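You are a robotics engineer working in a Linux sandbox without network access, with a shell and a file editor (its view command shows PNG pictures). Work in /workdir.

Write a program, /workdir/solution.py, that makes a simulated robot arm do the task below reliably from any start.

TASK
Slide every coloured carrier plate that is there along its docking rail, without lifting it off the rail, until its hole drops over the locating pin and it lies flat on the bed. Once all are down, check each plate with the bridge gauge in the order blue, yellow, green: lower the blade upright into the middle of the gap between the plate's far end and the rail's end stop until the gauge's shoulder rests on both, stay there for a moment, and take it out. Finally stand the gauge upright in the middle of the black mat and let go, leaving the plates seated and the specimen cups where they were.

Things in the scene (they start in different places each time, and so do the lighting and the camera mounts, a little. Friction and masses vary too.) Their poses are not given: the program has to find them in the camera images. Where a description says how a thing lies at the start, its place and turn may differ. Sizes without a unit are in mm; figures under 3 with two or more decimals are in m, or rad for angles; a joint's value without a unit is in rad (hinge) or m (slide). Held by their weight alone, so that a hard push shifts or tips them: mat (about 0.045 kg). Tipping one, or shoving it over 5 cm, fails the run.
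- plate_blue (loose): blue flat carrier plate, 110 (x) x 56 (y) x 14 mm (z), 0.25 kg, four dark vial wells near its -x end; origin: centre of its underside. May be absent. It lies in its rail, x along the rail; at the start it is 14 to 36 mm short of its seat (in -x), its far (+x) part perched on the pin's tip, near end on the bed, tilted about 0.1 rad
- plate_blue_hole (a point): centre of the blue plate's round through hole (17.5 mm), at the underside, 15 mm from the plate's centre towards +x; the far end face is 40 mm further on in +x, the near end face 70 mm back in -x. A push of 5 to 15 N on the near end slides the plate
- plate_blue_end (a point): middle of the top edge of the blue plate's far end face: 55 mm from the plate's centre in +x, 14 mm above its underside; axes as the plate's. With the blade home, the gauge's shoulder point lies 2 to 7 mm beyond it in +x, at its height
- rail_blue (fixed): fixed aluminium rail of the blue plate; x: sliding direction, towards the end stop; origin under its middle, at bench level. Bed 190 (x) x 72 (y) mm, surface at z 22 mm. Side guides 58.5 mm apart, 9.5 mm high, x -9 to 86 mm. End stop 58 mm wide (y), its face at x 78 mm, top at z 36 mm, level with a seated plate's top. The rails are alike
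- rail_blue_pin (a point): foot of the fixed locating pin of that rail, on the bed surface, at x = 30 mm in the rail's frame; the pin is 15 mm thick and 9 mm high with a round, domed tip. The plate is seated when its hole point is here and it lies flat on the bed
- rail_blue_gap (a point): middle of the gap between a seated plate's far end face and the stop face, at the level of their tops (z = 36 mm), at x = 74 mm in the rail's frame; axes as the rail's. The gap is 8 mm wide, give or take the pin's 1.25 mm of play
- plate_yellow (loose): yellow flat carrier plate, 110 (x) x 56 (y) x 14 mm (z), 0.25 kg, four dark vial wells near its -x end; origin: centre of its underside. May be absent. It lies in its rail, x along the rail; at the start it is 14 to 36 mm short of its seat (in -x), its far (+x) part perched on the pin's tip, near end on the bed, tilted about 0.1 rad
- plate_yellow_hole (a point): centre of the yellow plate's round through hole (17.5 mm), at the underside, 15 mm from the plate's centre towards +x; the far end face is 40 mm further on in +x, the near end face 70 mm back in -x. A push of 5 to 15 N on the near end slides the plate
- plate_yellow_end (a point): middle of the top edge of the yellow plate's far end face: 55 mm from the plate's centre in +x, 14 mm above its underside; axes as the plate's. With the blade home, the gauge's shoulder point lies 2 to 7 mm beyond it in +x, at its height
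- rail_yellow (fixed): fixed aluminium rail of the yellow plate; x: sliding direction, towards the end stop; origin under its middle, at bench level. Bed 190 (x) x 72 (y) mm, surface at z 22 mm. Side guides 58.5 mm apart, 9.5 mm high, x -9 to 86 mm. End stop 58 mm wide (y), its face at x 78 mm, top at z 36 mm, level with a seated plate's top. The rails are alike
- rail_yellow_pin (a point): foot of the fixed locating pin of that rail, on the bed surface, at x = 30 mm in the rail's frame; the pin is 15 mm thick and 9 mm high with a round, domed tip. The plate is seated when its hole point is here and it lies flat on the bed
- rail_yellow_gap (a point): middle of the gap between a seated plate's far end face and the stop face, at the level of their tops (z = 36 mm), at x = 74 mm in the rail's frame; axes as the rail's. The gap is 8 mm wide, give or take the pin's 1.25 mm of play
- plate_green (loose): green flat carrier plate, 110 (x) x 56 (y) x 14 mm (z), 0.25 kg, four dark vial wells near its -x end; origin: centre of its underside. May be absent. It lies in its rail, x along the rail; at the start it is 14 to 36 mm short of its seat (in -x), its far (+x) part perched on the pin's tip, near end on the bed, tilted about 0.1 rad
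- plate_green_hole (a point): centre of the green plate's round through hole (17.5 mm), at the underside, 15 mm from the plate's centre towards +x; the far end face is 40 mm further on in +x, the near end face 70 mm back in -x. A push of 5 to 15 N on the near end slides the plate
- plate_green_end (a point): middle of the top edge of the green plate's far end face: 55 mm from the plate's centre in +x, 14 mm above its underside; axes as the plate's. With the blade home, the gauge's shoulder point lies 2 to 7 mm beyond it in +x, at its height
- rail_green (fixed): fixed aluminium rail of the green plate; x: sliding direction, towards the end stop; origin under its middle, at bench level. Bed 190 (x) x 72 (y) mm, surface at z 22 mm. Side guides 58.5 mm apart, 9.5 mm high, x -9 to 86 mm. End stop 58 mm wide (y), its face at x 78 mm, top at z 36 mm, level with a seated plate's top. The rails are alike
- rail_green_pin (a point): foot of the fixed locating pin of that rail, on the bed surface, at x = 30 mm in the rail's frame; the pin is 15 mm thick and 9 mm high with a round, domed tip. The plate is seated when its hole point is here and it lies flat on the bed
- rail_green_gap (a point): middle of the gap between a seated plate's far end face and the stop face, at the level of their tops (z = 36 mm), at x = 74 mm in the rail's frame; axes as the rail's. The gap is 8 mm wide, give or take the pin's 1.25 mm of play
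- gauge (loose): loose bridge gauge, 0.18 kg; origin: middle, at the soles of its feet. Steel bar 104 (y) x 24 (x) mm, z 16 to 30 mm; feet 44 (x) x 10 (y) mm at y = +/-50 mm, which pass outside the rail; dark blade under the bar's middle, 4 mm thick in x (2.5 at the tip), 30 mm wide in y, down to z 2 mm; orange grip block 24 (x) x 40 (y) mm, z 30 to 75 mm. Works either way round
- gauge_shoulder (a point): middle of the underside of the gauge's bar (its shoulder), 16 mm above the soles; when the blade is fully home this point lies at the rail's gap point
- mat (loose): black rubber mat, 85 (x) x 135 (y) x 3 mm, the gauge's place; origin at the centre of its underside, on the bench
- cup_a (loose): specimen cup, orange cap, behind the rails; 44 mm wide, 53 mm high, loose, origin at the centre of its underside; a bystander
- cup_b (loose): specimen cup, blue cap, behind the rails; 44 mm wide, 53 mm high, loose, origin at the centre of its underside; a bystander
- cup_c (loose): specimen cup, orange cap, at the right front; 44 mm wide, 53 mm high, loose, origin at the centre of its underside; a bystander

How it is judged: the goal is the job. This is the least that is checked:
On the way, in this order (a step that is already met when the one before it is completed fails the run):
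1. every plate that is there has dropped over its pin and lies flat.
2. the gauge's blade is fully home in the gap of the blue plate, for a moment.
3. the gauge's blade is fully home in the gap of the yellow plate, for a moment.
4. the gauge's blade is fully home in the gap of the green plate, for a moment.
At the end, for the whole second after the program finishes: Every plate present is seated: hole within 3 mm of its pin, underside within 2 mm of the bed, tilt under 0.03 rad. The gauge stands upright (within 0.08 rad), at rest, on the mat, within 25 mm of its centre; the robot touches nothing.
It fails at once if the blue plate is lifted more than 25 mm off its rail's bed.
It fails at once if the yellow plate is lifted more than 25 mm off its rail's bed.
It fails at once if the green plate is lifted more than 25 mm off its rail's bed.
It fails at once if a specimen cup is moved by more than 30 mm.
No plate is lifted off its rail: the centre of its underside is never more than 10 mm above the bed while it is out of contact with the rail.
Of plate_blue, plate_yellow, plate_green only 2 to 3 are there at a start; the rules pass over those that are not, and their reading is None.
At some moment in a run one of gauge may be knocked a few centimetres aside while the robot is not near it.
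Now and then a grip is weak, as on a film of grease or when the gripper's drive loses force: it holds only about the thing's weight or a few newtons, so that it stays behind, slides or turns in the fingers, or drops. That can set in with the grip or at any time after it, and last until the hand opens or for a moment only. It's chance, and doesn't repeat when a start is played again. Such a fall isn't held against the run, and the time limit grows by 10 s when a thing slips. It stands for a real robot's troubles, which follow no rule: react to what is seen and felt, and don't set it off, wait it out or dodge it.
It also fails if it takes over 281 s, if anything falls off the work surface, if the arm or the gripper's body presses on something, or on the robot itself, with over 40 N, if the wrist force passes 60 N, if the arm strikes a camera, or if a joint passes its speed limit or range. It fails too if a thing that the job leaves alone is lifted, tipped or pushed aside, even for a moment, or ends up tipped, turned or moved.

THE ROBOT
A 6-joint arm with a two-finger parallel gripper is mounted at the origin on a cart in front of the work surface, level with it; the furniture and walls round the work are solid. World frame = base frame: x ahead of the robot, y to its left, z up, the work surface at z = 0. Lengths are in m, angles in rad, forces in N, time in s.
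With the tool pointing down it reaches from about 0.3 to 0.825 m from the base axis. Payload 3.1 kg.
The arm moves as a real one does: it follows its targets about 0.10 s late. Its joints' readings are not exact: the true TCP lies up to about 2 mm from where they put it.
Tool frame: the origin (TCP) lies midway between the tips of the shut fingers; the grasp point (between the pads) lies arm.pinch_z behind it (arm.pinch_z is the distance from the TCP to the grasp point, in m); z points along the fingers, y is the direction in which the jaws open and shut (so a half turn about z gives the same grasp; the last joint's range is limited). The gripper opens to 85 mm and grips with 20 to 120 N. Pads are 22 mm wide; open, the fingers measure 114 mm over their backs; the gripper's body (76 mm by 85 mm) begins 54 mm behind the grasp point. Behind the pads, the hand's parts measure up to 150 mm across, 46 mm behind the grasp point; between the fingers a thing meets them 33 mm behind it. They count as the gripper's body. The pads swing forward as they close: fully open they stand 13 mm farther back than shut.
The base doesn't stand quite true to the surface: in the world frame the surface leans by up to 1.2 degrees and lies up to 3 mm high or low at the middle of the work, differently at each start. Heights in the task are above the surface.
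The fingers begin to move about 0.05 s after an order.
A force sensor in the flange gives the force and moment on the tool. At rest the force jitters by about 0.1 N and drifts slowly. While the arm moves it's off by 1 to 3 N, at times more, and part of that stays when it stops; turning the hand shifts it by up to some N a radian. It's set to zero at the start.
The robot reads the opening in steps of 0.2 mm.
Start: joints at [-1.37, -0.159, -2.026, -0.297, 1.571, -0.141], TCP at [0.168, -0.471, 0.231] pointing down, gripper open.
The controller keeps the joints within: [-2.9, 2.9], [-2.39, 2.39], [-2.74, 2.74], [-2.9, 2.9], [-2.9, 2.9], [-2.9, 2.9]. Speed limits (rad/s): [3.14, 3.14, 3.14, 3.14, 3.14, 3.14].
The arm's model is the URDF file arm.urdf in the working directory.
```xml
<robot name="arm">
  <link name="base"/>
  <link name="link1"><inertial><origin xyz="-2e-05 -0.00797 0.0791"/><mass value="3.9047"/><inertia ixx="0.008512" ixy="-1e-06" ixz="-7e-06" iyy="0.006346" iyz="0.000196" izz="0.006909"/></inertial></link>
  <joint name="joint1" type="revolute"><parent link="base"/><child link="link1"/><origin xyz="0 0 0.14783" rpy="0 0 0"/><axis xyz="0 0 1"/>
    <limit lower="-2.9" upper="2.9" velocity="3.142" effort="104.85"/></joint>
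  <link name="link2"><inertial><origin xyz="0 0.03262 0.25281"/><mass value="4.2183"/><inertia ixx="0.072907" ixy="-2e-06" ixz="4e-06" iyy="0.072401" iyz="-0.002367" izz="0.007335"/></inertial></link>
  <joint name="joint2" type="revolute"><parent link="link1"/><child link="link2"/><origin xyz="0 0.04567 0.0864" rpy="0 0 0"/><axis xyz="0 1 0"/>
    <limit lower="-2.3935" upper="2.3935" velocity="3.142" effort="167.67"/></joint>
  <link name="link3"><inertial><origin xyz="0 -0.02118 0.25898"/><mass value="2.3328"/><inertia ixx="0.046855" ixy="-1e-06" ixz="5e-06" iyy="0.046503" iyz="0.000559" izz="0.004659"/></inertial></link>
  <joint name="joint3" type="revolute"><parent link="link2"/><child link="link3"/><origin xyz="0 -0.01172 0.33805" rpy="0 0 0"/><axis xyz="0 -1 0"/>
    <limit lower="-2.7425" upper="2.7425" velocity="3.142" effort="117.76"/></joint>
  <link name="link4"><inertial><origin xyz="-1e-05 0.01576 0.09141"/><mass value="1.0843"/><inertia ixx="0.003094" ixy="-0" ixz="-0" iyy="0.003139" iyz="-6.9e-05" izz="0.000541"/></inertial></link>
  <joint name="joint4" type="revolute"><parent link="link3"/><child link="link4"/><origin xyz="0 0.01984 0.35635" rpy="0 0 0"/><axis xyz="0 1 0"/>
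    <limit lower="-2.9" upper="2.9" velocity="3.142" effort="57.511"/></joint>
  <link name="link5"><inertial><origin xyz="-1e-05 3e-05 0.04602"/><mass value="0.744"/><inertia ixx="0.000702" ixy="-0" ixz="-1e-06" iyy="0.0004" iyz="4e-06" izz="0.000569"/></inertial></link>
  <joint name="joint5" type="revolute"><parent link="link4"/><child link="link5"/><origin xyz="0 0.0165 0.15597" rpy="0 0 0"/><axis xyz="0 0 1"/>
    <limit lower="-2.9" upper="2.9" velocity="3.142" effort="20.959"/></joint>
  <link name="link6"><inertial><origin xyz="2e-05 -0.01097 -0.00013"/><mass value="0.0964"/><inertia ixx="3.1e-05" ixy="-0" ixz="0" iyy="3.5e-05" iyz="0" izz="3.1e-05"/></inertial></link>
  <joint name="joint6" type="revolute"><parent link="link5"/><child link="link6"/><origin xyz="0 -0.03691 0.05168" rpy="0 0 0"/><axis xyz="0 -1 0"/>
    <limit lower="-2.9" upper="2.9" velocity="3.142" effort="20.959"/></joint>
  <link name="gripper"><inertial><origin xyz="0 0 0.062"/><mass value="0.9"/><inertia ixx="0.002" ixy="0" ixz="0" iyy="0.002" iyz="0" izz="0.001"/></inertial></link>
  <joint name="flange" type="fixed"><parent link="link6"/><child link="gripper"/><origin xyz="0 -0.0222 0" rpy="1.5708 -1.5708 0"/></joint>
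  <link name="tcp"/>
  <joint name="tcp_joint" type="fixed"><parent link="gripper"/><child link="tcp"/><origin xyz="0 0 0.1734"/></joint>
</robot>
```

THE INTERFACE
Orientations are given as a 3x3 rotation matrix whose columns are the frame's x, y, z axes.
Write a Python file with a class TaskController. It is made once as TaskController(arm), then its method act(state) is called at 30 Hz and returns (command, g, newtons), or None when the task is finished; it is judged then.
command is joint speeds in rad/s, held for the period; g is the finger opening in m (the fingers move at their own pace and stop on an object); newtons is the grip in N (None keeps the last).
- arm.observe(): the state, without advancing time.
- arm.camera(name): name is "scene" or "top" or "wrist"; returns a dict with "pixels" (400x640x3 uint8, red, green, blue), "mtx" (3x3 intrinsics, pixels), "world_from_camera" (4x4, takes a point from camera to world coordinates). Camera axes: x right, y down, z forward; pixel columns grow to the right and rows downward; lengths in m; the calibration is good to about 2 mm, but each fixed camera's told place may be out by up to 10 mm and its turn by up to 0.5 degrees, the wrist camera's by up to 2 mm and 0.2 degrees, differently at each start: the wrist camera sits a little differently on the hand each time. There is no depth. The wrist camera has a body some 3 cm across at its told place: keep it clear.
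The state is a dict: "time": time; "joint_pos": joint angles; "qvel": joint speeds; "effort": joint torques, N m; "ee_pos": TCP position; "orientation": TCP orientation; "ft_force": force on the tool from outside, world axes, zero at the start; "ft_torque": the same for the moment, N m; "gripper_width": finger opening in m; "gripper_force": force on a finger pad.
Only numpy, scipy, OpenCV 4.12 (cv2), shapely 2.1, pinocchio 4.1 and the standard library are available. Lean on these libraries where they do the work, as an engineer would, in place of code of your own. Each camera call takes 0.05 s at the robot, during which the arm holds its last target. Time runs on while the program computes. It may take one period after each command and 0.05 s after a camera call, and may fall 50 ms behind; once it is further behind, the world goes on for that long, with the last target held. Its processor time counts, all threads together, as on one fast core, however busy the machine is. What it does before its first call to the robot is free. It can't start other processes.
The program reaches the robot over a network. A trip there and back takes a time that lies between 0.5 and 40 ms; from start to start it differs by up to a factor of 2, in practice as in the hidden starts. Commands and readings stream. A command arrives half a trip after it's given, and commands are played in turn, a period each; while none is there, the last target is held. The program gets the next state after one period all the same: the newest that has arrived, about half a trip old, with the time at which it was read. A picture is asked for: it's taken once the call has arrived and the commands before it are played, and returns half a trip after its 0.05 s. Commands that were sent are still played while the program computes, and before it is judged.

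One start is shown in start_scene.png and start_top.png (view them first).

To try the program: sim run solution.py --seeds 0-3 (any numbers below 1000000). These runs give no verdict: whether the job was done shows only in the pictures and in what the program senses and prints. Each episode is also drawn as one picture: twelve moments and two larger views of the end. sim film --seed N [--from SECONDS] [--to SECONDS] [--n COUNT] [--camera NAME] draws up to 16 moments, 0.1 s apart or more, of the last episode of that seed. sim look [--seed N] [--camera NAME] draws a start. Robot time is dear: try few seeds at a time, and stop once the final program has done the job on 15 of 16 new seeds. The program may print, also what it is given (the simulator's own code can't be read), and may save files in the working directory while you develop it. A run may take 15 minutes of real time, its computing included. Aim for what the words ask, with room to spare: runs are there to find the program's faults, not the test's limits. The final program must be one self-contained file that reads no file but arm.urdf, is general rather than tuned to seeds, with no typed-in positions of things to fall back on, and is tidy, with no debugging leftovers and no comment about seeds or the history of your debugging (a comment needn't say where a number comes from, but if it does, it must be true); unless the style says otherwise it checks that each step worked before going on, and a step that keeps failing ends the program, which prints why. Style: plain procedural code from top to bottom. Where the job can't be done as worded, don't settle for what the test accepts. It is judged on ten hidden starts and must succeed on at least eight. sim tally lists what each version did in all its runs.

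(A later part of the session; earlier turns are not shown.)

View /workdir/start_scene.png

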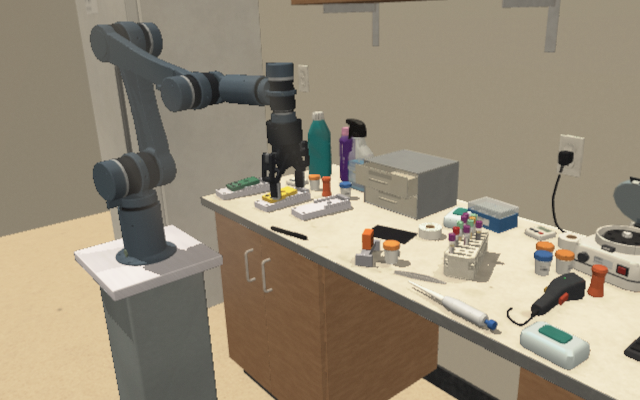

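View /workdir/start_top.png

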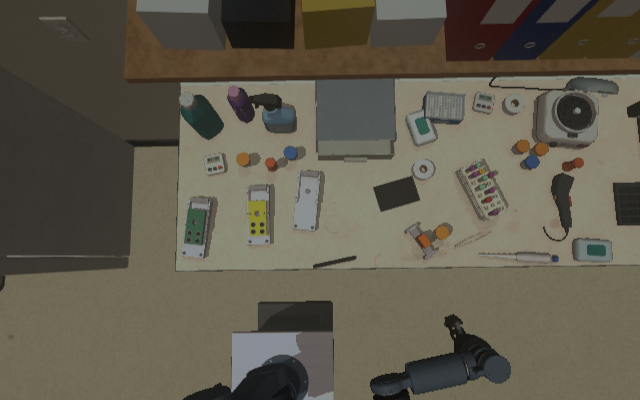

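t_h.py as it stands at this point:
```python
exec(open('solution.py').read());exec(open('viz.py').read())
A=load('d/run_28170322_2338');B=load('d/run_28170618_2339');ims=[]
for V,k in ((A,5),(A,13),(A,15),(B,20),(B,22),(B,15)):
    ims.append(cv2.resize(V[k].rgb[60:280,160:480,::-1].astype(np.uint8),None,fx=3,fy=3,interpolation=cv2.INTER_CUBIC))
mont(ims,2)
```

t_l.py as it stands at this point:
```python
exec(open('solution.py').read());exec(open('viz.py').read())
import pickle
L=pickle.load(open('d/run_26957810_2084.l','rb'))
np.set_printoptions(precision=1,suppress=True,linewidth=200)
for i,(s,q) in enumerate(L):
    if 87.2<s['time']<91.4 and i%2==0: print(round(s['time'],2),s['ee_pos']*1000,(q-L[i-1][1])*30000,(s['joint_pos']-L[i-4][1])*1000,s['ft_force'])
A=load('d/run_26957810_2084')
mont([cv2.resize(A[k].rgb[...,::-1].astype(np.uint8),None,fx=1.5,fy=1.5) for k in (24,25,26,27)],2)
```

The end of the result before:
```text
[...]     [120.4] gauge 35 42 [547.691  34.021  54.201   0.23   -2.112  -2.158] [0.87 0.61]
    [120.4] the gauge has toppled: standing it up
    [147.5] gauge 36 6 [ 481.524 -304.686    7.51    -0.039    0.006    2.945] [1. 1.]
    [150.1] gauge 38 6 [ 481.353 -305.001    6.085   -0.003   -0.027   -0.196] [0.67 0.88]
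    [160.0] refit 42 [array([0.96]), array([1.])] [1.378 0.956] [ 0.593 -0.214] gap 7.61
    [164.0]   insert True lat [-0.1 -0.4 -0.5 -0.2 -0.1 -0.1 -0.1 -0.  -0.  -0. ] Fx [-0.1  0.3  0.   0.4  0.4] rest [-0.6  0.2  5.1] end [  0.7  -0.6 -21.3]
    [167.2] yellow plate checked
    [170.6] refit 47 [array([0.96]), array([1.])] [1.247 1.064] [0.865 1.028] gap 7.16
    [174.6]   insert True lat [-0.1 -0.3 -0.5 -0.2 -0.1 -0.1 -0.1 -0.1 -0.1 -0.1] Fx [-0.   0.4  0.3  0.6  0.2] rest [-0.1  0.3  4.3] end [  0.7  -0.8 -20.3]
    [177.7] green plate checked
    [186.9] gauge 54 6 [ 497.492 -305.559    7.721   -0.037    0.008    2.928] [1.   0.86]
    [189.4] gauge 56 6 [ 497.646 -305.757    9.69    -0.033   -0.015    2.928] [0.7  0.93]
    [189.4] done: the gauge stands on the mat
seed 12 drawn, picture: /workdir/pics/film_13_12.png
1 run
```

```bash
cd /workdir; cat > t_h.py <<'E'
exec(open('solution.py').read());exec(open('viz.py').read())
A=load('d/run_28376746_2461');B=load('d/run_28376727_2453');C=load('d/run_28377138_2457');ims=[]
for V,k in ((A,13),(A,14),(A,15),(B,29),(B,30),(B,31),(B,32),(B,33),(C,15),(C,31),(C,33),(C,34)):
    ims.append(V[k].rgb[...,::-1].astype(np.uint8))
mont(ims,3)
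E
python t_h.py; sim film --seed 12 --from 119 --to 147 --n 16
```

View /workdir/m.png

View /workdir/pics/part_3_12.png

```text
picture: /workdir/pics/part_3_12.png
```

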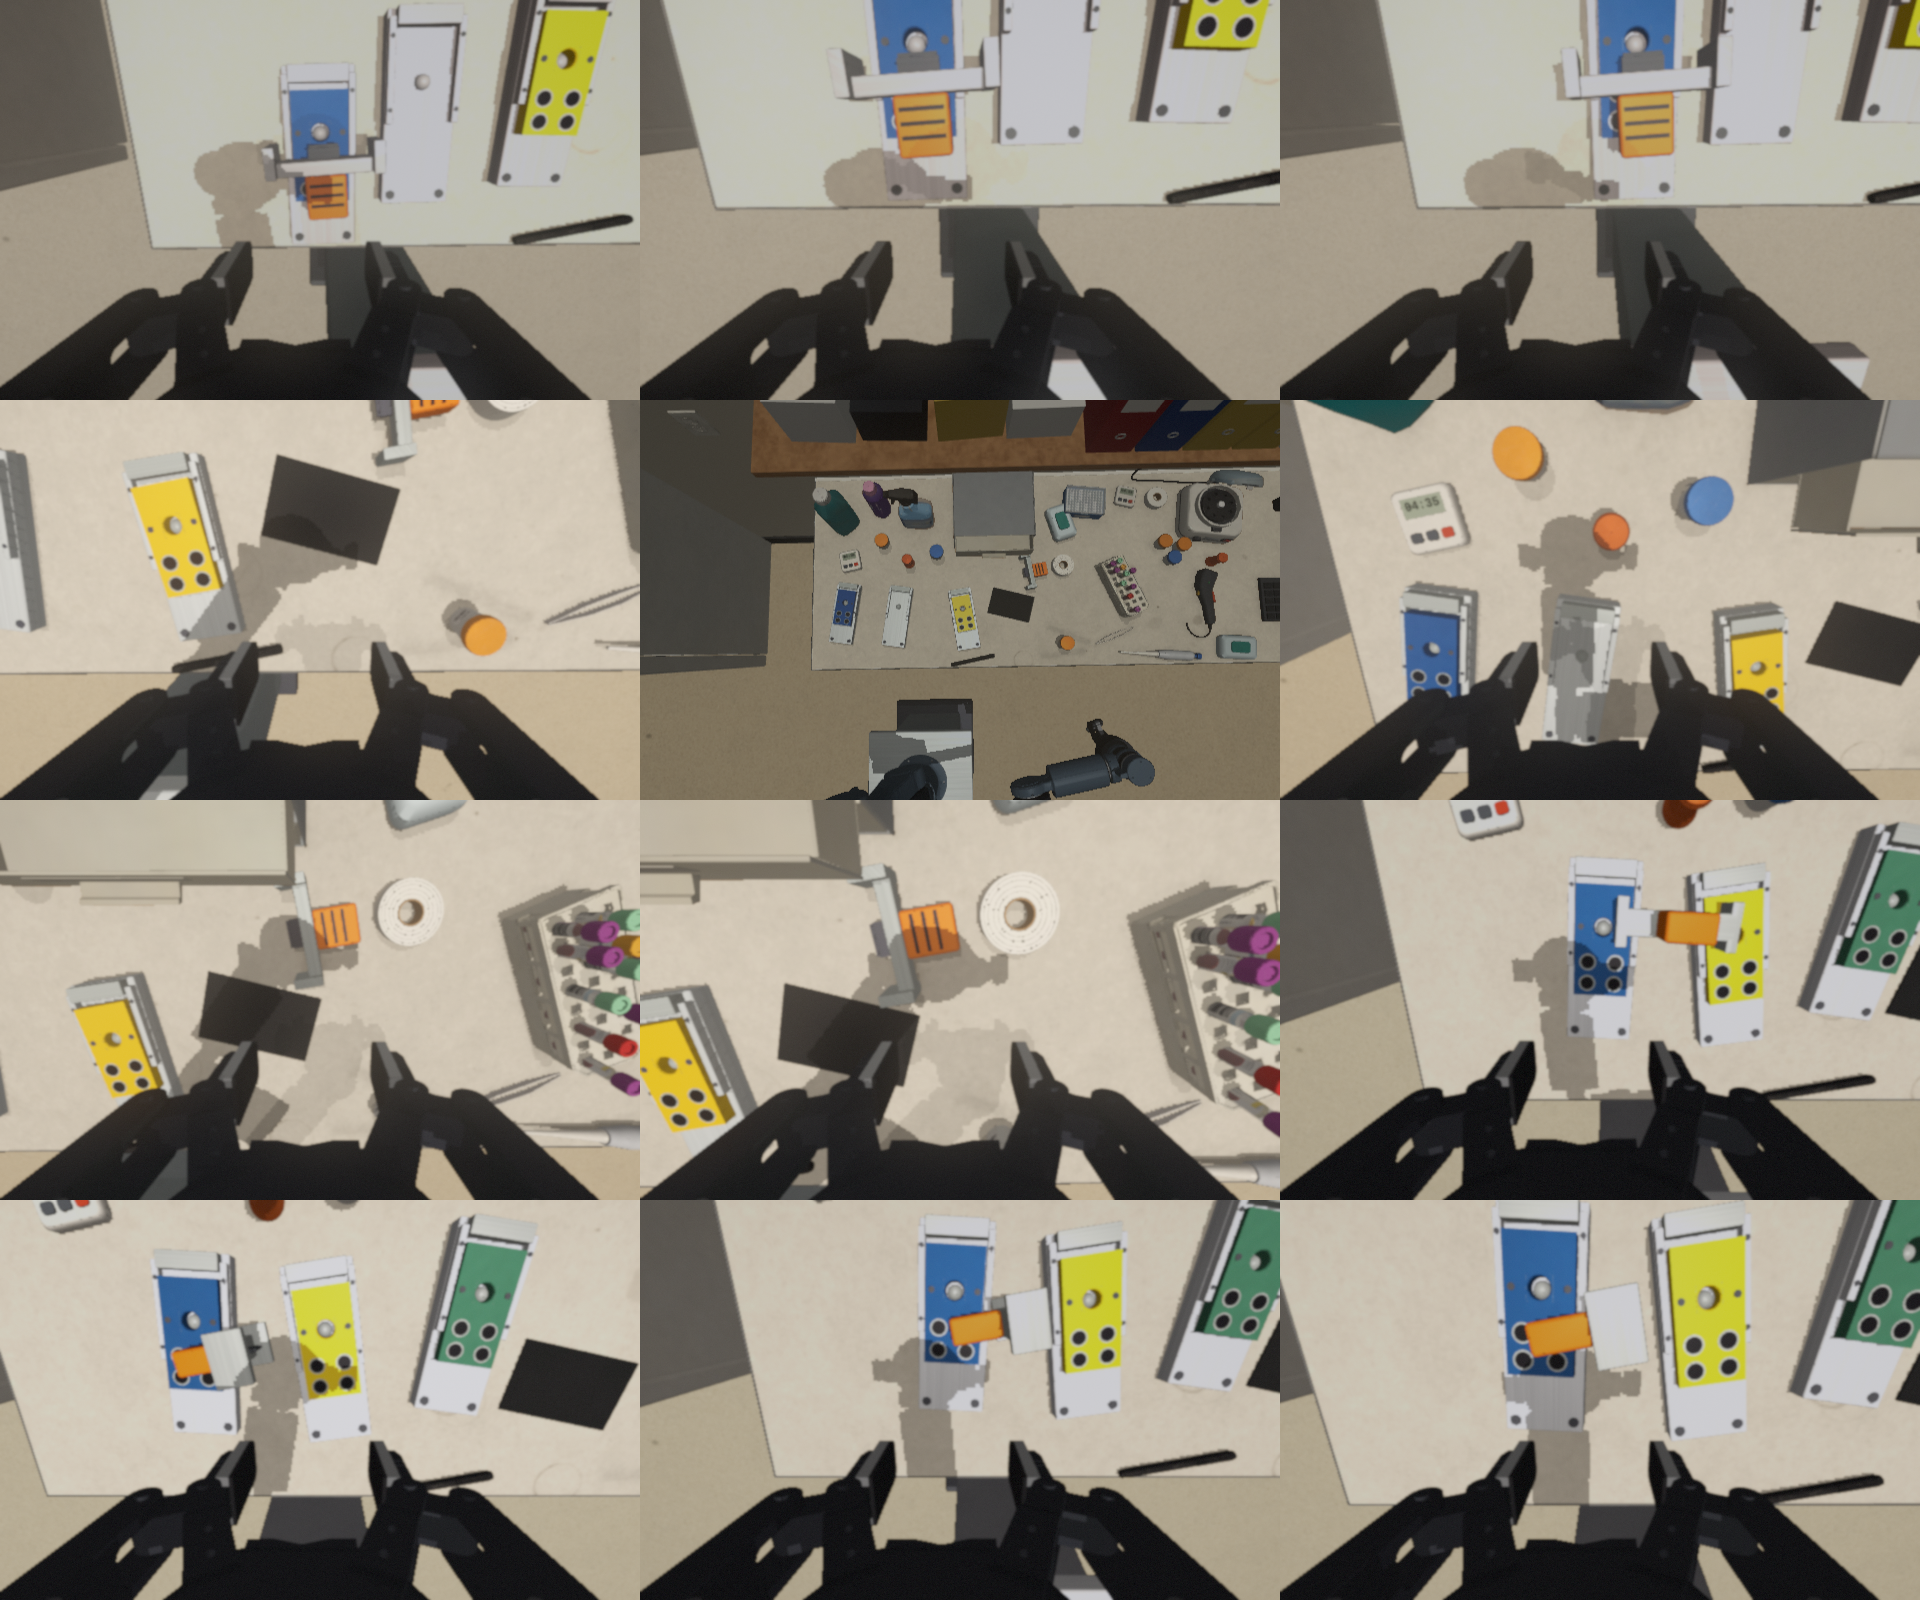

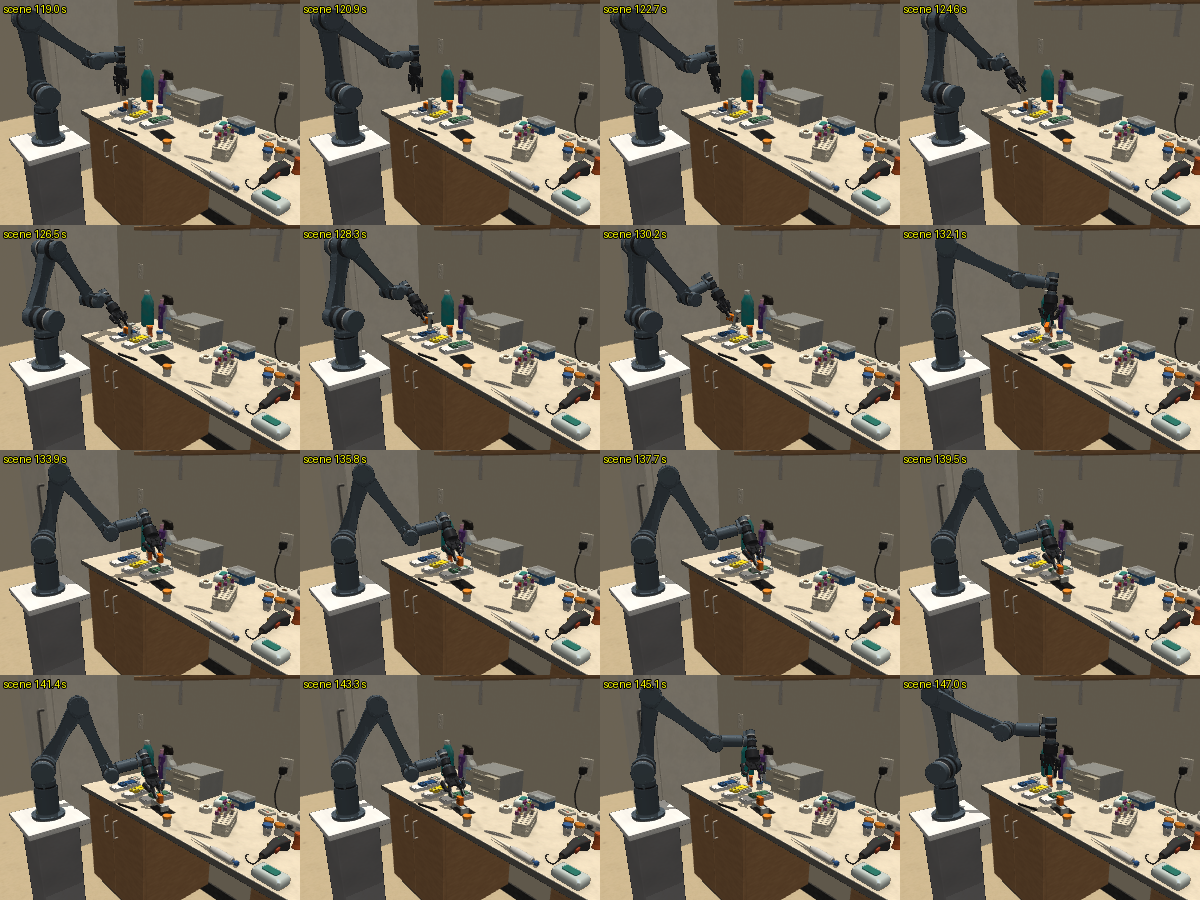

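```bash
cd /workdir; cat > t_l.py <<'E'
exec(open('solution.py').read());exec(open('viz.py').read())
import pickle
L=pickle.load(open('d/run_28376727_2453.l','rb'))
np.set_printoptions(precision=1,suppress=True,linewidth=200)
for i,(s,q) in enumerate(L):
    if 55.3<s['time']<58 and i%3==0: print(round(s['time'],2),s['ee_pos']*1000,(q-L[i-1][1])*30000,(s['joint_pos']-L[i-4][1])*1000)
E
python t_l.py; sed -n '/^# -* moving the arm/,$p' solution.py
```

```text
55.44 [556.5 227.3  92.8] [-22.8  36.6  61.   18.8   9.7 -21.4] [-0.  -0.   0.3  0.1 -1.   0.2]
55.54 [556.6 227.3  92.6] [-118.2  194.8  328.2  104.5   50.5 -110.7] [ 0.1  0.2  0.1 -0.1 -1.   0.3]
55.64 [560.2 228.   90.7] [-159.3  276.9  475.4  160.2   69.  -148.7] [ 3.3  2.5 -2.7 -3.5  0.1  1. ]
55.74 [575.1 226.   91.5] [-107.1  196.7  343.4  121.3   47.   -99.7] [ 4.   1.8 -2.  -4.4 -0.6  1.5]
55.84 [590.3 223.1  91.1] [-19.7  37.1  65.2  23.4   8.7 -18.3] [ 4.4 -0.  -5.3 -5.7 -1.4  2.9]
55.94 [599.4 219.4  90.9] [0. 0. 0. 0. 0. 0.] [ 1.  -1.1 -6.7 -5.4 -1.4  2.8]
56.04 [602.7 215.6  91.1] [0. 0. 0. 0. 0. 0.] [-5.8 -0.1 -3.5 -3.1 -1.2  1.4]
56.14 [602.3 217.9  91.3] [0. 0. 0. 0. 0. 0.] [-2.3 -0.  -2.1 -1.9 -0.9  0.8]
56.24 [601.4 221.2  91.5] [0. 0. 0. 0. 0. 0.] [ 2.8 -0.  -1.3 -1.2 -0.2  0.5]
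56.34 [601.4 221.6  91.6] [0. 0. 0. 0. 0. 0.] [ 3.2 -0.  -0.8 -0.8  0.2  0.3]
56.44 [601.9 220.6  91.7] [0. 0. 0. 0. 0. 0.] [ 1.5 -0.  -0.4 -0.5  0.3  0.2]
56.6 [601.7 221.5  91.7] [0. 0. 0. 0. 0. 0.] [ 3.  -0.  -0.2 -0.3  0.3  0.1]
56.7 [601.4 222.3  91.7] [0. 0. 0. 0. 0. 0.] [ 4.2 -0.  -0.1 -0.2  0.4  0. ]
56.8 [601.5 222.1  91.7] [0. 0. 0. 0. 0. 0.] [ 3.9 -0.  -0.  -0.1  0.3  0. ]
56.9 [601.5 222.   91.7] [0. 0. 0. 0. 0. 0.] [ 3.9 -0.   0.  -0.1  0.3  0. ]
57.0 [601.5 222.1  91.8] [  0.1  34.5   1.9 -32.5  -0.1   0.1] [ 3.9 -0.   0.  -0.1  0.3  0. ]
57.1 [601.5 222.1  91.1] [  0.1  34.5   2.1 -32.4  -0.1   0.1] [ 4.   0.   0.3  0.9  0.3 -0. ]
57.2 [601.  222.   88.9] [  0.1  34.6   2.2 -32.4  -0.1   0.1] [ 4.   0.1  0.1  4.2  0.3 -0. ]
57.3 [600.9 222.   87.5] [  0.1  34.7   2.3 -32.3  -0.1   0.1] [ 4.   0.3 -0.1  3.9  0.4 -0. ]
57.4 [601.3 221.3  86.7] [  0.1  34.7   2.5 -32.2  -0.1   0.1] [ 2.9  0.3 -0.3  2.4  0.3 -0. ]
57.5 [601.8 220.7  85.9] [  0.1  34.8   2.6 -32.1  -0.1   0.1] [ 1.7  0.3  0.   1.5  0.3 -0. ]
57.6 [602.2 220.3  85.1] [  0.1  34.8   2.8 -32.1  -0.1   0.1] [ 0.8  0.2  0.4  0.8  0.3 -0.1]
57.7 [602.3 220.   83.9] [  0.1  34.9   2.9 -32.   -0.1   0.1] [ 0.4  0.3  0.2  0.4  0.4 -0.1]
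57.8 [602.3 219.9  82.8] [  0.1  35.    3.  -31.9  -0.1   0.1] [ 0.1  0.3  0.2  0.2  0.4 -0.1]
57.9 [602.3 219.8  81.6] [  0.1  35.    3.2 -31.8  -0.1   0.1] [ 0.   0.3  0.1  0.   0.4 -0.1]
# ---------------------------------------------------------------- moving the arm

MODEL = pin.buildModelFromUrdf("arm.urdf")
DATA = MODEL.createData()
TCP = MODEL.getFrameId("tcp")
DOWN = pose(rx=np.pi)           # the tool pointing down in a level frame

# The tool in the gauge's frame. The jaws close across y and the hand leans back, which keeps it
# away from whatever stands or overhangs just beyond a rail's stop, and puts the wrist camera
# straight above the gauge.
GRIP = pose(z=60 * MM, ry=-0.45) @ DOWN @ pose(z=12 * MM)


def tool_pose(joints):
    pin.framesForwardKinematics(MODEL, DATA, joints)
    return DATA.oMf[TCP].homogeneous.copy()


def joints_for(target, joints):
    """Inverse kinematics, from nearby joint angles."""
    for _ in range(20):
        now = tool_pose(joints)
        error = np.r_[target[:3, 3] - now[:3, 3], pin.log3(target[:3, :3] @ now[:3, :3].T)]
        if np.abs(error).max() < 1e-6 and (np.abs(joints) < MODEL.upperPositionLimit - 0.02).all():
            return joints
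        jacobian = pin.computeFrameJacobian(MODEL, DATA, joints, TCP, pin.LOCAL_WORLD_ALIGNED)
        joints = joints + np.linalg.solve(jacobian, error)
    raise Failure(f"the arm cannot reach {target[:3, 3].round(3)}")


def planned(robot):
    return tool_pose(robot.goal)


def measured(robot):
    return tool_pose(robot.state["joint_pos"])


def fingers_empty(robot):
    return robot.state["gripper_width"] < 18 * MM


def go_to(robot, joints):
    """Order joint angles: one period, or more if that would be too fast. Notes where a held gauge is."""
    count = int(np.abs(joints - robot.goal).max() / PERIOD / 2.2) + 1
    speeds = (joints - robot.goal) / PERIOD / count
    robot.goal = joints
    for _ in range(count):
        yield speeds, robot.opening, GRIP_NEWTONS
    if robot.held is not None and not fingers_empty(robot):
        robot.gauge_place = measured(robot)


def wait(robot, seconds):
    """Stand still; returns the mean force over the last part of the time."""
    forces = []
    for _ in range(round(seconds / PERIOD)):
        yield from go_to(robot, robot.goal)
        forces.append(robot.state["ft_force"])
    return np.mean(forces[-5:], axis=0)


def look(robot):
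    yield from wait(robot, 0.6)
    return take_view(robot, "wrist")


def move(robot, target, speed=0.22):
    """Straight line to a tool pose. The hand turns the way that keeps the last joint in range."""
    start, load = planned(robot), np.linalg.norm(robot.state["ft_force"])
    yaws = [bearing(frame) + wrap(heading(frame) - bearing(frame)) for frame in (start, target)]
    shift, turn = target[:3, 3] - start[:3, 3], yaws[1] - yaws[0]
    tilt = pin.log3(between(pose(rz=turn) @ start, target)[:3, :3])
    distance, angle = np.linalg.norm(shift), abs(turn) + 2 * np.linalg.norm(tilt)
    count = int(max(distance / speed, 2.4 * np.sqrt(distance), angle, np.sqrt(angle), 0.2) / PERIOD)
    for s in np.linspace(0, 1, count + 1)[1:]:
        s = s ** 3 * (10 - 15 * s + 6 * s * s)
        frame = pose(rz=s * turn) @ start @ pose(0, 0, 0, *(s * tilt))
        frame[:3, 3] = start[:3, 3] + s * shift
        yield from go_to(robot, joints_for(frame, robot.goal))
        if np.linalg.norm(robot.state["ft_force"]) > load + 30:
            raise Failure("the hand has run into something")


def travel(robot, target, height):
    """To a tool pose: up, across at no less than a given height, and down."""
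    start = planned(robot)
    if start[2, 3] < height - 2 * MM:
        yield from move(robot, shifted(start, (0, 0, height - start[2, 3])))
    if target[2, 3] < height - 2 * MM:
        yield from move(robot, shifted(target, (0, 0, height - target[2, 3])))
    yield from move(robot, target)


def creep(robot, direction, distance, limit, speed=0.012):
    """Creep along a direction until the force against it has risen by limit. True if it has.

    On contact the orders that the arm has yet to follow are taken back, so the force stays near limit.
    """
    rest = yield from wait(robot, 0.4)
    start = planned(robot)
    for gone in np.arange(0, distance, speed * PERIOD) + speed * PERIOD:
        yield from go_to(robot, joints_for(shifted(start, gone * direction), robot.goal))
        force = robot.state["ft_force"] - rest
        if -force @ direction > limit or np.linalg.norm(force) > limit + 10:
            yield from go_to(robot, joints_for(shifted(start, (gone - LAG * speed) * direction), robot.goal))
            return True
    return False


def set_fingers(robot, opening):
    """Order an opening and wait until the fingers have stopped."""
    robot.opening = opening
    yield from wait(robot, 0.2)
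    for _ in range(20):
        before = robot.state["gripper_width"]
        yield from wait(robot, 0.13)
        if abs(robot.state["gripper_width"] - before) < 0.3 * MM:
            break


def camera_over(robot, place, height, yaw):
    """Tool pose, pointing down, that has the wrist camera above a frame's origin."""
    x, y, _ = robot.camera_mount[:3, 3]
    return pose(*place[:2, 3], height, rz=yaw) @ DOWN @ pose(-x, -y)


def facing_away(frame, grip):
    """Of a frame and its half turn, the one for which the tool at grip has its camera on the far side."""
    return max((frame, frame @ pose(rz=np.pi)), key=lambda way: np.cos(heading(way @ grip)))


# ---------------------------------------------------------------- seating a plate

def survey_plate(robot, colour, rough):
    """Poses of a rail and of its plate, from a wrist picture taken over them."""
    for x, height in ((0.012, 0.095), (-0.015, 0.11), (0.005, 0.13)):
        yield from travel(robot, camera_over(robot, rough @ pose(x), height, heading(rough) - np.pi / 2), CLEAR_Z)
        view = yield from look(robot)
        plate = fit_plate(view, colour, rough)
        rail = None if plate is None else fit_rail(view, plate)
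        if rail is not None:
            return view, rail, plate
    raise Failure(f"cannot make out the {colour} plate and its rail")


def push_plate(robot, rail, plate, newtons):
    """Feel for the bed behind a plate, then slide the plate along until the pin stops it."""
    near_end = apply(between(rail, plate), (PLATE_BOX[0, 0], 0, PLATE_BOX[1, 2]))[0]
    to_go = SEAT_X + PLAY + PLATE_BOX[0, 0] - near_end
    standoff = 6 * MM
    along, up = rail[:3, 0], rail[:3, 2]
    robot.opening = 0.0
    yield from travel(robot, rail @ pose(near_end - standoff - FINGER_HALF_WIDTH, 0, BED_Z + 0.02) @ DOWN, 0.08)
    yield from creep(robot, -up, 13 * MM, 6, speed=0.025)
    yield from creep(robot, -up, 14 * MM, 4, speed=0.007)
    height = between(rail, measured(robot))[2, 3] - BED_Z
    yield from move(robot, shifted(measured(robot), 5 * MM * up))
    if abs(height) < 6 * MM:
        if not (yield from creep(robot, along, standoff + to_go - 5 * MM, 18)):
            yield from creep(robot, along, 11 * MM, newtons, speed=0.005)
    yield from move(robot, shifted(planned(robot), -6 * MM * along))


def seat_plate(robot, colour, rough):
    """Push a plate until it is seen to be seated. Returns the poses of its rail and of itself."""
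    for newtons in (6, 12, 18, None):
        view, rail, plate = yield from survey_plate(robot, colour, rough)
        in_rail = between(rail, plate)
        if -PLAY < in_rail[0, 3] - SEAT_X < 2 * PLAY and abs(in_rail[2, 0]) < 0.04:
            flat = rail @ pose(*in_rail[:2, 3], BED_Z, rz=heading(in_rail))
            return rail, fit_pose([view], plate_model(colour), flat, (2, 2, 0.05), (0.001, 0.001, 0.02), (2, 2))[0]
        if newtons is not None:
            yield from push_plate(robot, rail, plate, newtons)
            rough = rail @ pose(SEAT_X, 0, TOP_Z)
    raise Failure(f"the {colour} plate does not drop over its pin")


# ---------------------------------------------------------------- finding and taking the gauge

def look_at(robot, place, height, side=0.0):
    """Wrist picture that has a place ahead of the fingers."""
    yield from travel(robot, camera_over(robot, shifted(place, (0.015, side, 0)), height, 0.0), LOOK_Z)
    return (yield from look(robot))


def survey_gauge(robot, place):
    """Pose of the gauge whose block is at a place, from two wrist pictures, or None."""
    views = []
    for side in (-0.03, 0.03):
        views.append((yield from look_at(robot, place, LOOK_Z, side)))
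    blocks = spot_blocks(views[0], place)
    return fit_gauge(views, blocks[0]) if blocks else None


def find_gauge(robot):
    """Pose of the loose gauge. Looks where it last was, then asks the overhead camera."""
    places = [robot.gauge_place]
    for _ in range(3):
        for place in places:
            view = yield from look_at(robot, place, 0.19)
            for block in spot_blocks(view, place)[:3]:
                gauge = fit_gauge([view], block)
                if gauge is not None:
                    gauge = yield from survey_gauge(robot, gauge @ pose(*BLOCK_CENTRE))
                if gauge is not None:
                    robot.gauge_place = gauge @ pose(*BLOCK_CENTRE)
                    return gauge
        yield from travel(robot, robot.home, robot.home[2, 3])
        yield from wait(robot, 0.3)
        places = [block.frame for block in spot_blocks(take_view(robot, "top"))[:2]]
    raise Failure("cannot find the gauge")


def close_on(robot, tool, opening):
    """Come in along the fingers to a tool pose and close. True if something is between the pads."""
    robot.opening = opening
    yield from travel(robot, tool @ pose(z=-0.04), LOOK_Z)
    if (yield from creep(robot, tool[:3, 2], 0.04, 6, speed=0.025)):
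        yield from move(robot, measured(robot) @ pose(z=-2 * MM))
    yield from wait(robot, 0.2)
    yield from set_fingers(robot, 0.0)
    return not fingers_empty(robot)


def let_go(robot):
    """Open the fingers and draw them back."""
    robot.held = None
    yield from set_fingers(robot, OPEN)
    yield from move(robot, planned(robot) @ pose(z=-0.05))


def set_down(robot, drop):
    """Lower the held gauge, by drop at the most, until it stands, and let go."""
    if not fingers_empty(robot):
        yield from creep(robot, -robot.bench[:3, 2], drop, 3.5)
    yield from let_go(robot)


def holding_at(robot, gauge):
    """Tool pose that has the held gauge at a pose."""
    return gauge @ np.linalg.inv(robot.held)


def carry(robot, target):
    """Take the held gauge up and across until it hangs above a pose. Returns the pose it hangs at."""
    above = shifted(target, (0, 0, CLEAR_Z - target[2, 3]))
    tool = holding_at(robot, above)
    yield from travel(robot, tool, tool[2, 3])
    return above


def return_to_mat(robot):
    """Put a gauge that is held in a doubtful way down on the mat, by feel."""
    if not fingers_empty(robot):
        yield from carry(robot, facing_away(robot.mat @ pose(-MAT_STAND_BACK), np.linalg.inv(robot.held)))
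    yield from set_down(robot, CLEAR_Z + 0.02)


def stand_up(robot, gauge):
    """Pick up a toppled gauge with the hand tilted halfway, and stand it on the mat."""
    up = gauge[2, :3]
    if abs(up[0]) > abs(up[1]):
        tip, opening = pose(ry=np.arctan2(up[0], up[2]) / 2), OPEN
    else:
        tip, opening = pose(rx=-np.arctan2(up[1], up[2]) / 2) @ pose(rz=np.pi / 2), OPEN - 16 * MM
    tool = facing_away(gauge @ pose(*BLOCK_CENTRE) @ tip, DOWN) @ DOWN
    if (yield from close_on(robot, tool, opening)):
        robot.held = between(measured(robot), gauge)
        yield from move(robot, shifted(planned(robot), (0, 0, 0.1)))
    yield from return_to_mat(robot)


def grip_gauge(robot):
    """Find the gauge and close the fingers on its block. Sets robot.held if that worked."""
    robot.opening = OPEN
    gauge = yield from find_gauge(robot)
    tilt = lean(between(robot.bench, gauge))
    if tilt > 0.65:
        print("the gauge has toppled: standing it up")
        yield from stand_up(robot, gauge)
        return
    if tilt < 0.07:
        gauge = level_frame(robot.bench, apply(gauge, BLOCK_CENTRE), heading(gauge)) @ pose(*-BLOCK_CENTRE)
    gauge = facing_away(gauge, GRIP)
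    if (yield from close_on(robot, gauge @ GRIP, OPEN)):
        short = between(gauge @ GRIP, measured(robot))[2, 3]
        robot.held = fit_held(take_view(robot, "wrist"), measured(robot), pose(z=-short) @ np.linalg.inv(GRIP))
    if robot.held is None:
        print("missed the gauge")
        yield from let_go(robot)


def check_grip(robot, view):
    """Judge the grip from a wrist picture, "firm", "slipped" or "lost". Refines or renews robot.held."""
    held = None if fingers_empty(robot) else fit_held(view, measured(robot), robot.held)
    if held is None:
        print("lost hold of the gauge")
        return "lost"
    change = between(robot.held, held)
    if abs(change[0, 3]) < 1.8 * MM and abs(change[2, 3]) < 3.5 * MM and lean(change) < 0.04:
        robot.held = robot.held @ pin.exp6(0.4 * pin.log6(change).vector).homogeneous
        return "firm"
    print("the gauge has slipped in the fingers")
    robot.held = held
    return "slipped"


def raise_gauge(robot):
    """Raise the gauge a little. If it does not come along, put it back and let go, for a new grip."""
    yield from move(robot, shifted(planned(robot), RISE * robot.bench[:3, 2]), speed=0.022)
    grip = check_grip(robot, (yield from look(robot)))
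    if grip == "lost":
        yield from return_to_mat(robot)
    elif grip == "slipped":
        yield from set_down(robot, RISE)


def take_gauge(robot):
    """Have the gauge firmly in the fingers and clear of what it stood on."""
    for _ in range(6):
        if robot.held is not None:
            return
        yield from grip_gauge(robot)
        if robot.held is not None:
            yield from raise_gauge(robot)
        if robot.held is not None and any(apart(planned(robot), gap) < 0.02 for gap in robot.gaps):
            yield from move(robot, pose(-STAND_BACK) @ planned(robot))
    if robot.held is None:
        raise Failure("cannot get a firm grip on the gauge")


def steady_at(robot, target):
    """Bring the held gauge to a nearby pose, making up for slips. Returns a picture, or None if it is lost."""
    for _ in range(4):
        yield from move(robot, holding_at(robot, target))
        view = yield from look(robot)
        grip = check_grip(robot, view)
        if grip == "firm":
            return view
        if grip == "lost":
            break
    yield from return_to_mat(robot)
    return None


def bring_gauge(robot, target):
    """Carry the held gauge to a pose. Returns a picture from there, or None if it is lost."""
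    above = yield from carry(robot, target)
    if (yield from steady_at(robot, above)) is None:
        return None
    return (yield from steady_at(robot, target))


# ---------------------------------------------------------------- checking a gap, parking the gauge

def gauge_gap(robot, colour, rail, plate):
    """Lower the blade into a gap until the shoulder rests, stay, and take it out. True if it was home."""
    home = gap_frame(robot.bench, rail, plate) @ pose(z=-SHOULDER_Z)
    view = yield from bring_gauge(robot, home @ pose(-STAND_BACK, 0, RISE))
    if view is None:
        return False
    home = gap_frame(robot.bench, *refit_gap(view, colour, rail, plate)) @ pose(z=-SHOULDER_Z)
    if (yield from steady_at(robot, home @ pose(-GIVE, 0, RISE))) is None:
        return False

    pressed = yield from creep(robot, -home[:3, 2], RISE + 7 * MM, 3.5)
    yield from wait(robot, 1.0)
    grip = check_grip(robot, take_view(robot, "wrist"))
    error = between(home, measured(robot) @ robot.held)
    is_home = grip != "lost" and (np.abs(error[:3, 3]) < np.array([2.5, 5, 4]) * MM).all() and lean(error) < 0.04

    if is_home and (grip == "slipped" or not pressed):
        print("the grip is weak: leaving the gauge in the gap to grip it anew")
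        yield from let_go(robot)
        yield from take_gauge(robot)
        return True
    yield from raise_gauge(robot)
    if robot.held is not None:
        yield from move(robot, shifted(planned(robot), -STAND_BACK * home[:3, 0]))
    return is_home


def check_plate(robot, colour, rail, plate):
    for _ in range(4):
        yield from take_gauge(robot)
        if (yield from gauge_gap(robot, colour, rail, plate)):
            return
    raise Failure(f"the blade does not go home in the gap of the {colour} plate")


def survey_mat(robot, rough):
    """Frame in the middle of the mat's top, from a wrist picture."""
    for height in (0.16, 0.19):
        view = yield from look_at(robot, rough, height)
        seen = spot_mat(view)
        if seen is not None and apart(seen, rough) < 0.06:
            rough = seen
        x, y, _ = between(robot.bench, rough)[:3, 3]
        guess = level_frame(robot.bench, apply(robot.bench, (x, y, 0)), heading(rough))
        mat, support = fit_pose([view], mat_model, guess, (10, 10, 1), (0.001, 0.001, 0.1), (12, 8, 4, 2))
        if support[0] > 0.4:
            return facing_away(mat, pose()) @ pose(z=MAT_BOX[1, 2])
    raise Failure("cannot make out the mat")


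def park_gauge(robot):
    """Stand the gauge in the middle of the mat, and see that it stands there."""
    for _ in range(4):
        yield from take_gauge(robot)
        above = robot.mat @ pose(z=0.01)
        if (yield from bring_gauge(robot, above @ pose(-MAT_STAND_BACK))) is not None:
            yield from move(robot, holding_at(robot, above))
            yield from set_down(robot, 0.016)
        robot.mat = yield from survey_mat(robot, robot.mat)
        gauge = yield from find_gauge(robot)
        if apart(gauge, robot.mat) < 10 * MM and lean(between(robot.mat, gauge)) < 0.06:
            return
    raise Failure("the gauge does not stand in the middle of the mat")


# ---------------------------------------------------------------- the job

def do_job(robot):
    robot.goal = np.array(robot.state["joint_pos"])
    robot.home = measured(robot)
    robot.camera_mount = between(robot.home, take_view(robot, "wrist").camera)

    view = take_view(robot, "top")
    spotted = {colour: spot_plate(view, colour) for colour in ORDER}
    plates = {colour: top for colour, top in spotted.items() if top is not None}
    mat, blocks = spot_mat(view), spot_blocks(view)
    if len(plates) < 2 or mat is None or not blocks:
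        raise Failure("the overhead picture does not show two plates, the mat and the gauge")
    robot.gauge_place = blocks[0].frame

    nearest_first = sorted(plates, key=lambda colour: apart(plates[colour], robot.home))
    first = plates[nearest_first[0]]
    yield from move(robot, camera_over(robot, first, 0.17, heading(first) - np.pi / 2))
    yield from wait(robot, 1.2)
    robot.goal = np.array(robot.state["joint_pos"])     # the first readings lay off the controller's targets

    seated = {}
    for colour in nearest_first:
        seated[colour] = yield from seat_plate(robot, colour, plates[colour])
        print(f"{colour} plate seated")
    robot.bench = fit_bench([rail for rail, _ in seated.values()])
    robot.gaps = [gap_frame(robot.bench, *parts) for parts in seated.values()]

    robot.mat = yield from survey_mat(robot, mat)
    for colour in plates:
        yield from check_plate(robot, colour, *seated[colour])
        print(f"{colour} plate checked")

    yield from park_gauge(robot)
    print("done: the gauge stands on the mat")


def run(robot):
    try:
        yield from do_job(robot)
    except Failure as reason:
        print(f"stopped: {reason}")


class TaskController:
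    def __init__(self, arm):
        self.robot = SimpleNamespace(arm=arm, state=None, opening=0.0, held=None)
        self.commands = run(self.robot)

    def act(self, state):
        self.robot.state = state
        return next(self.commands, None)
```

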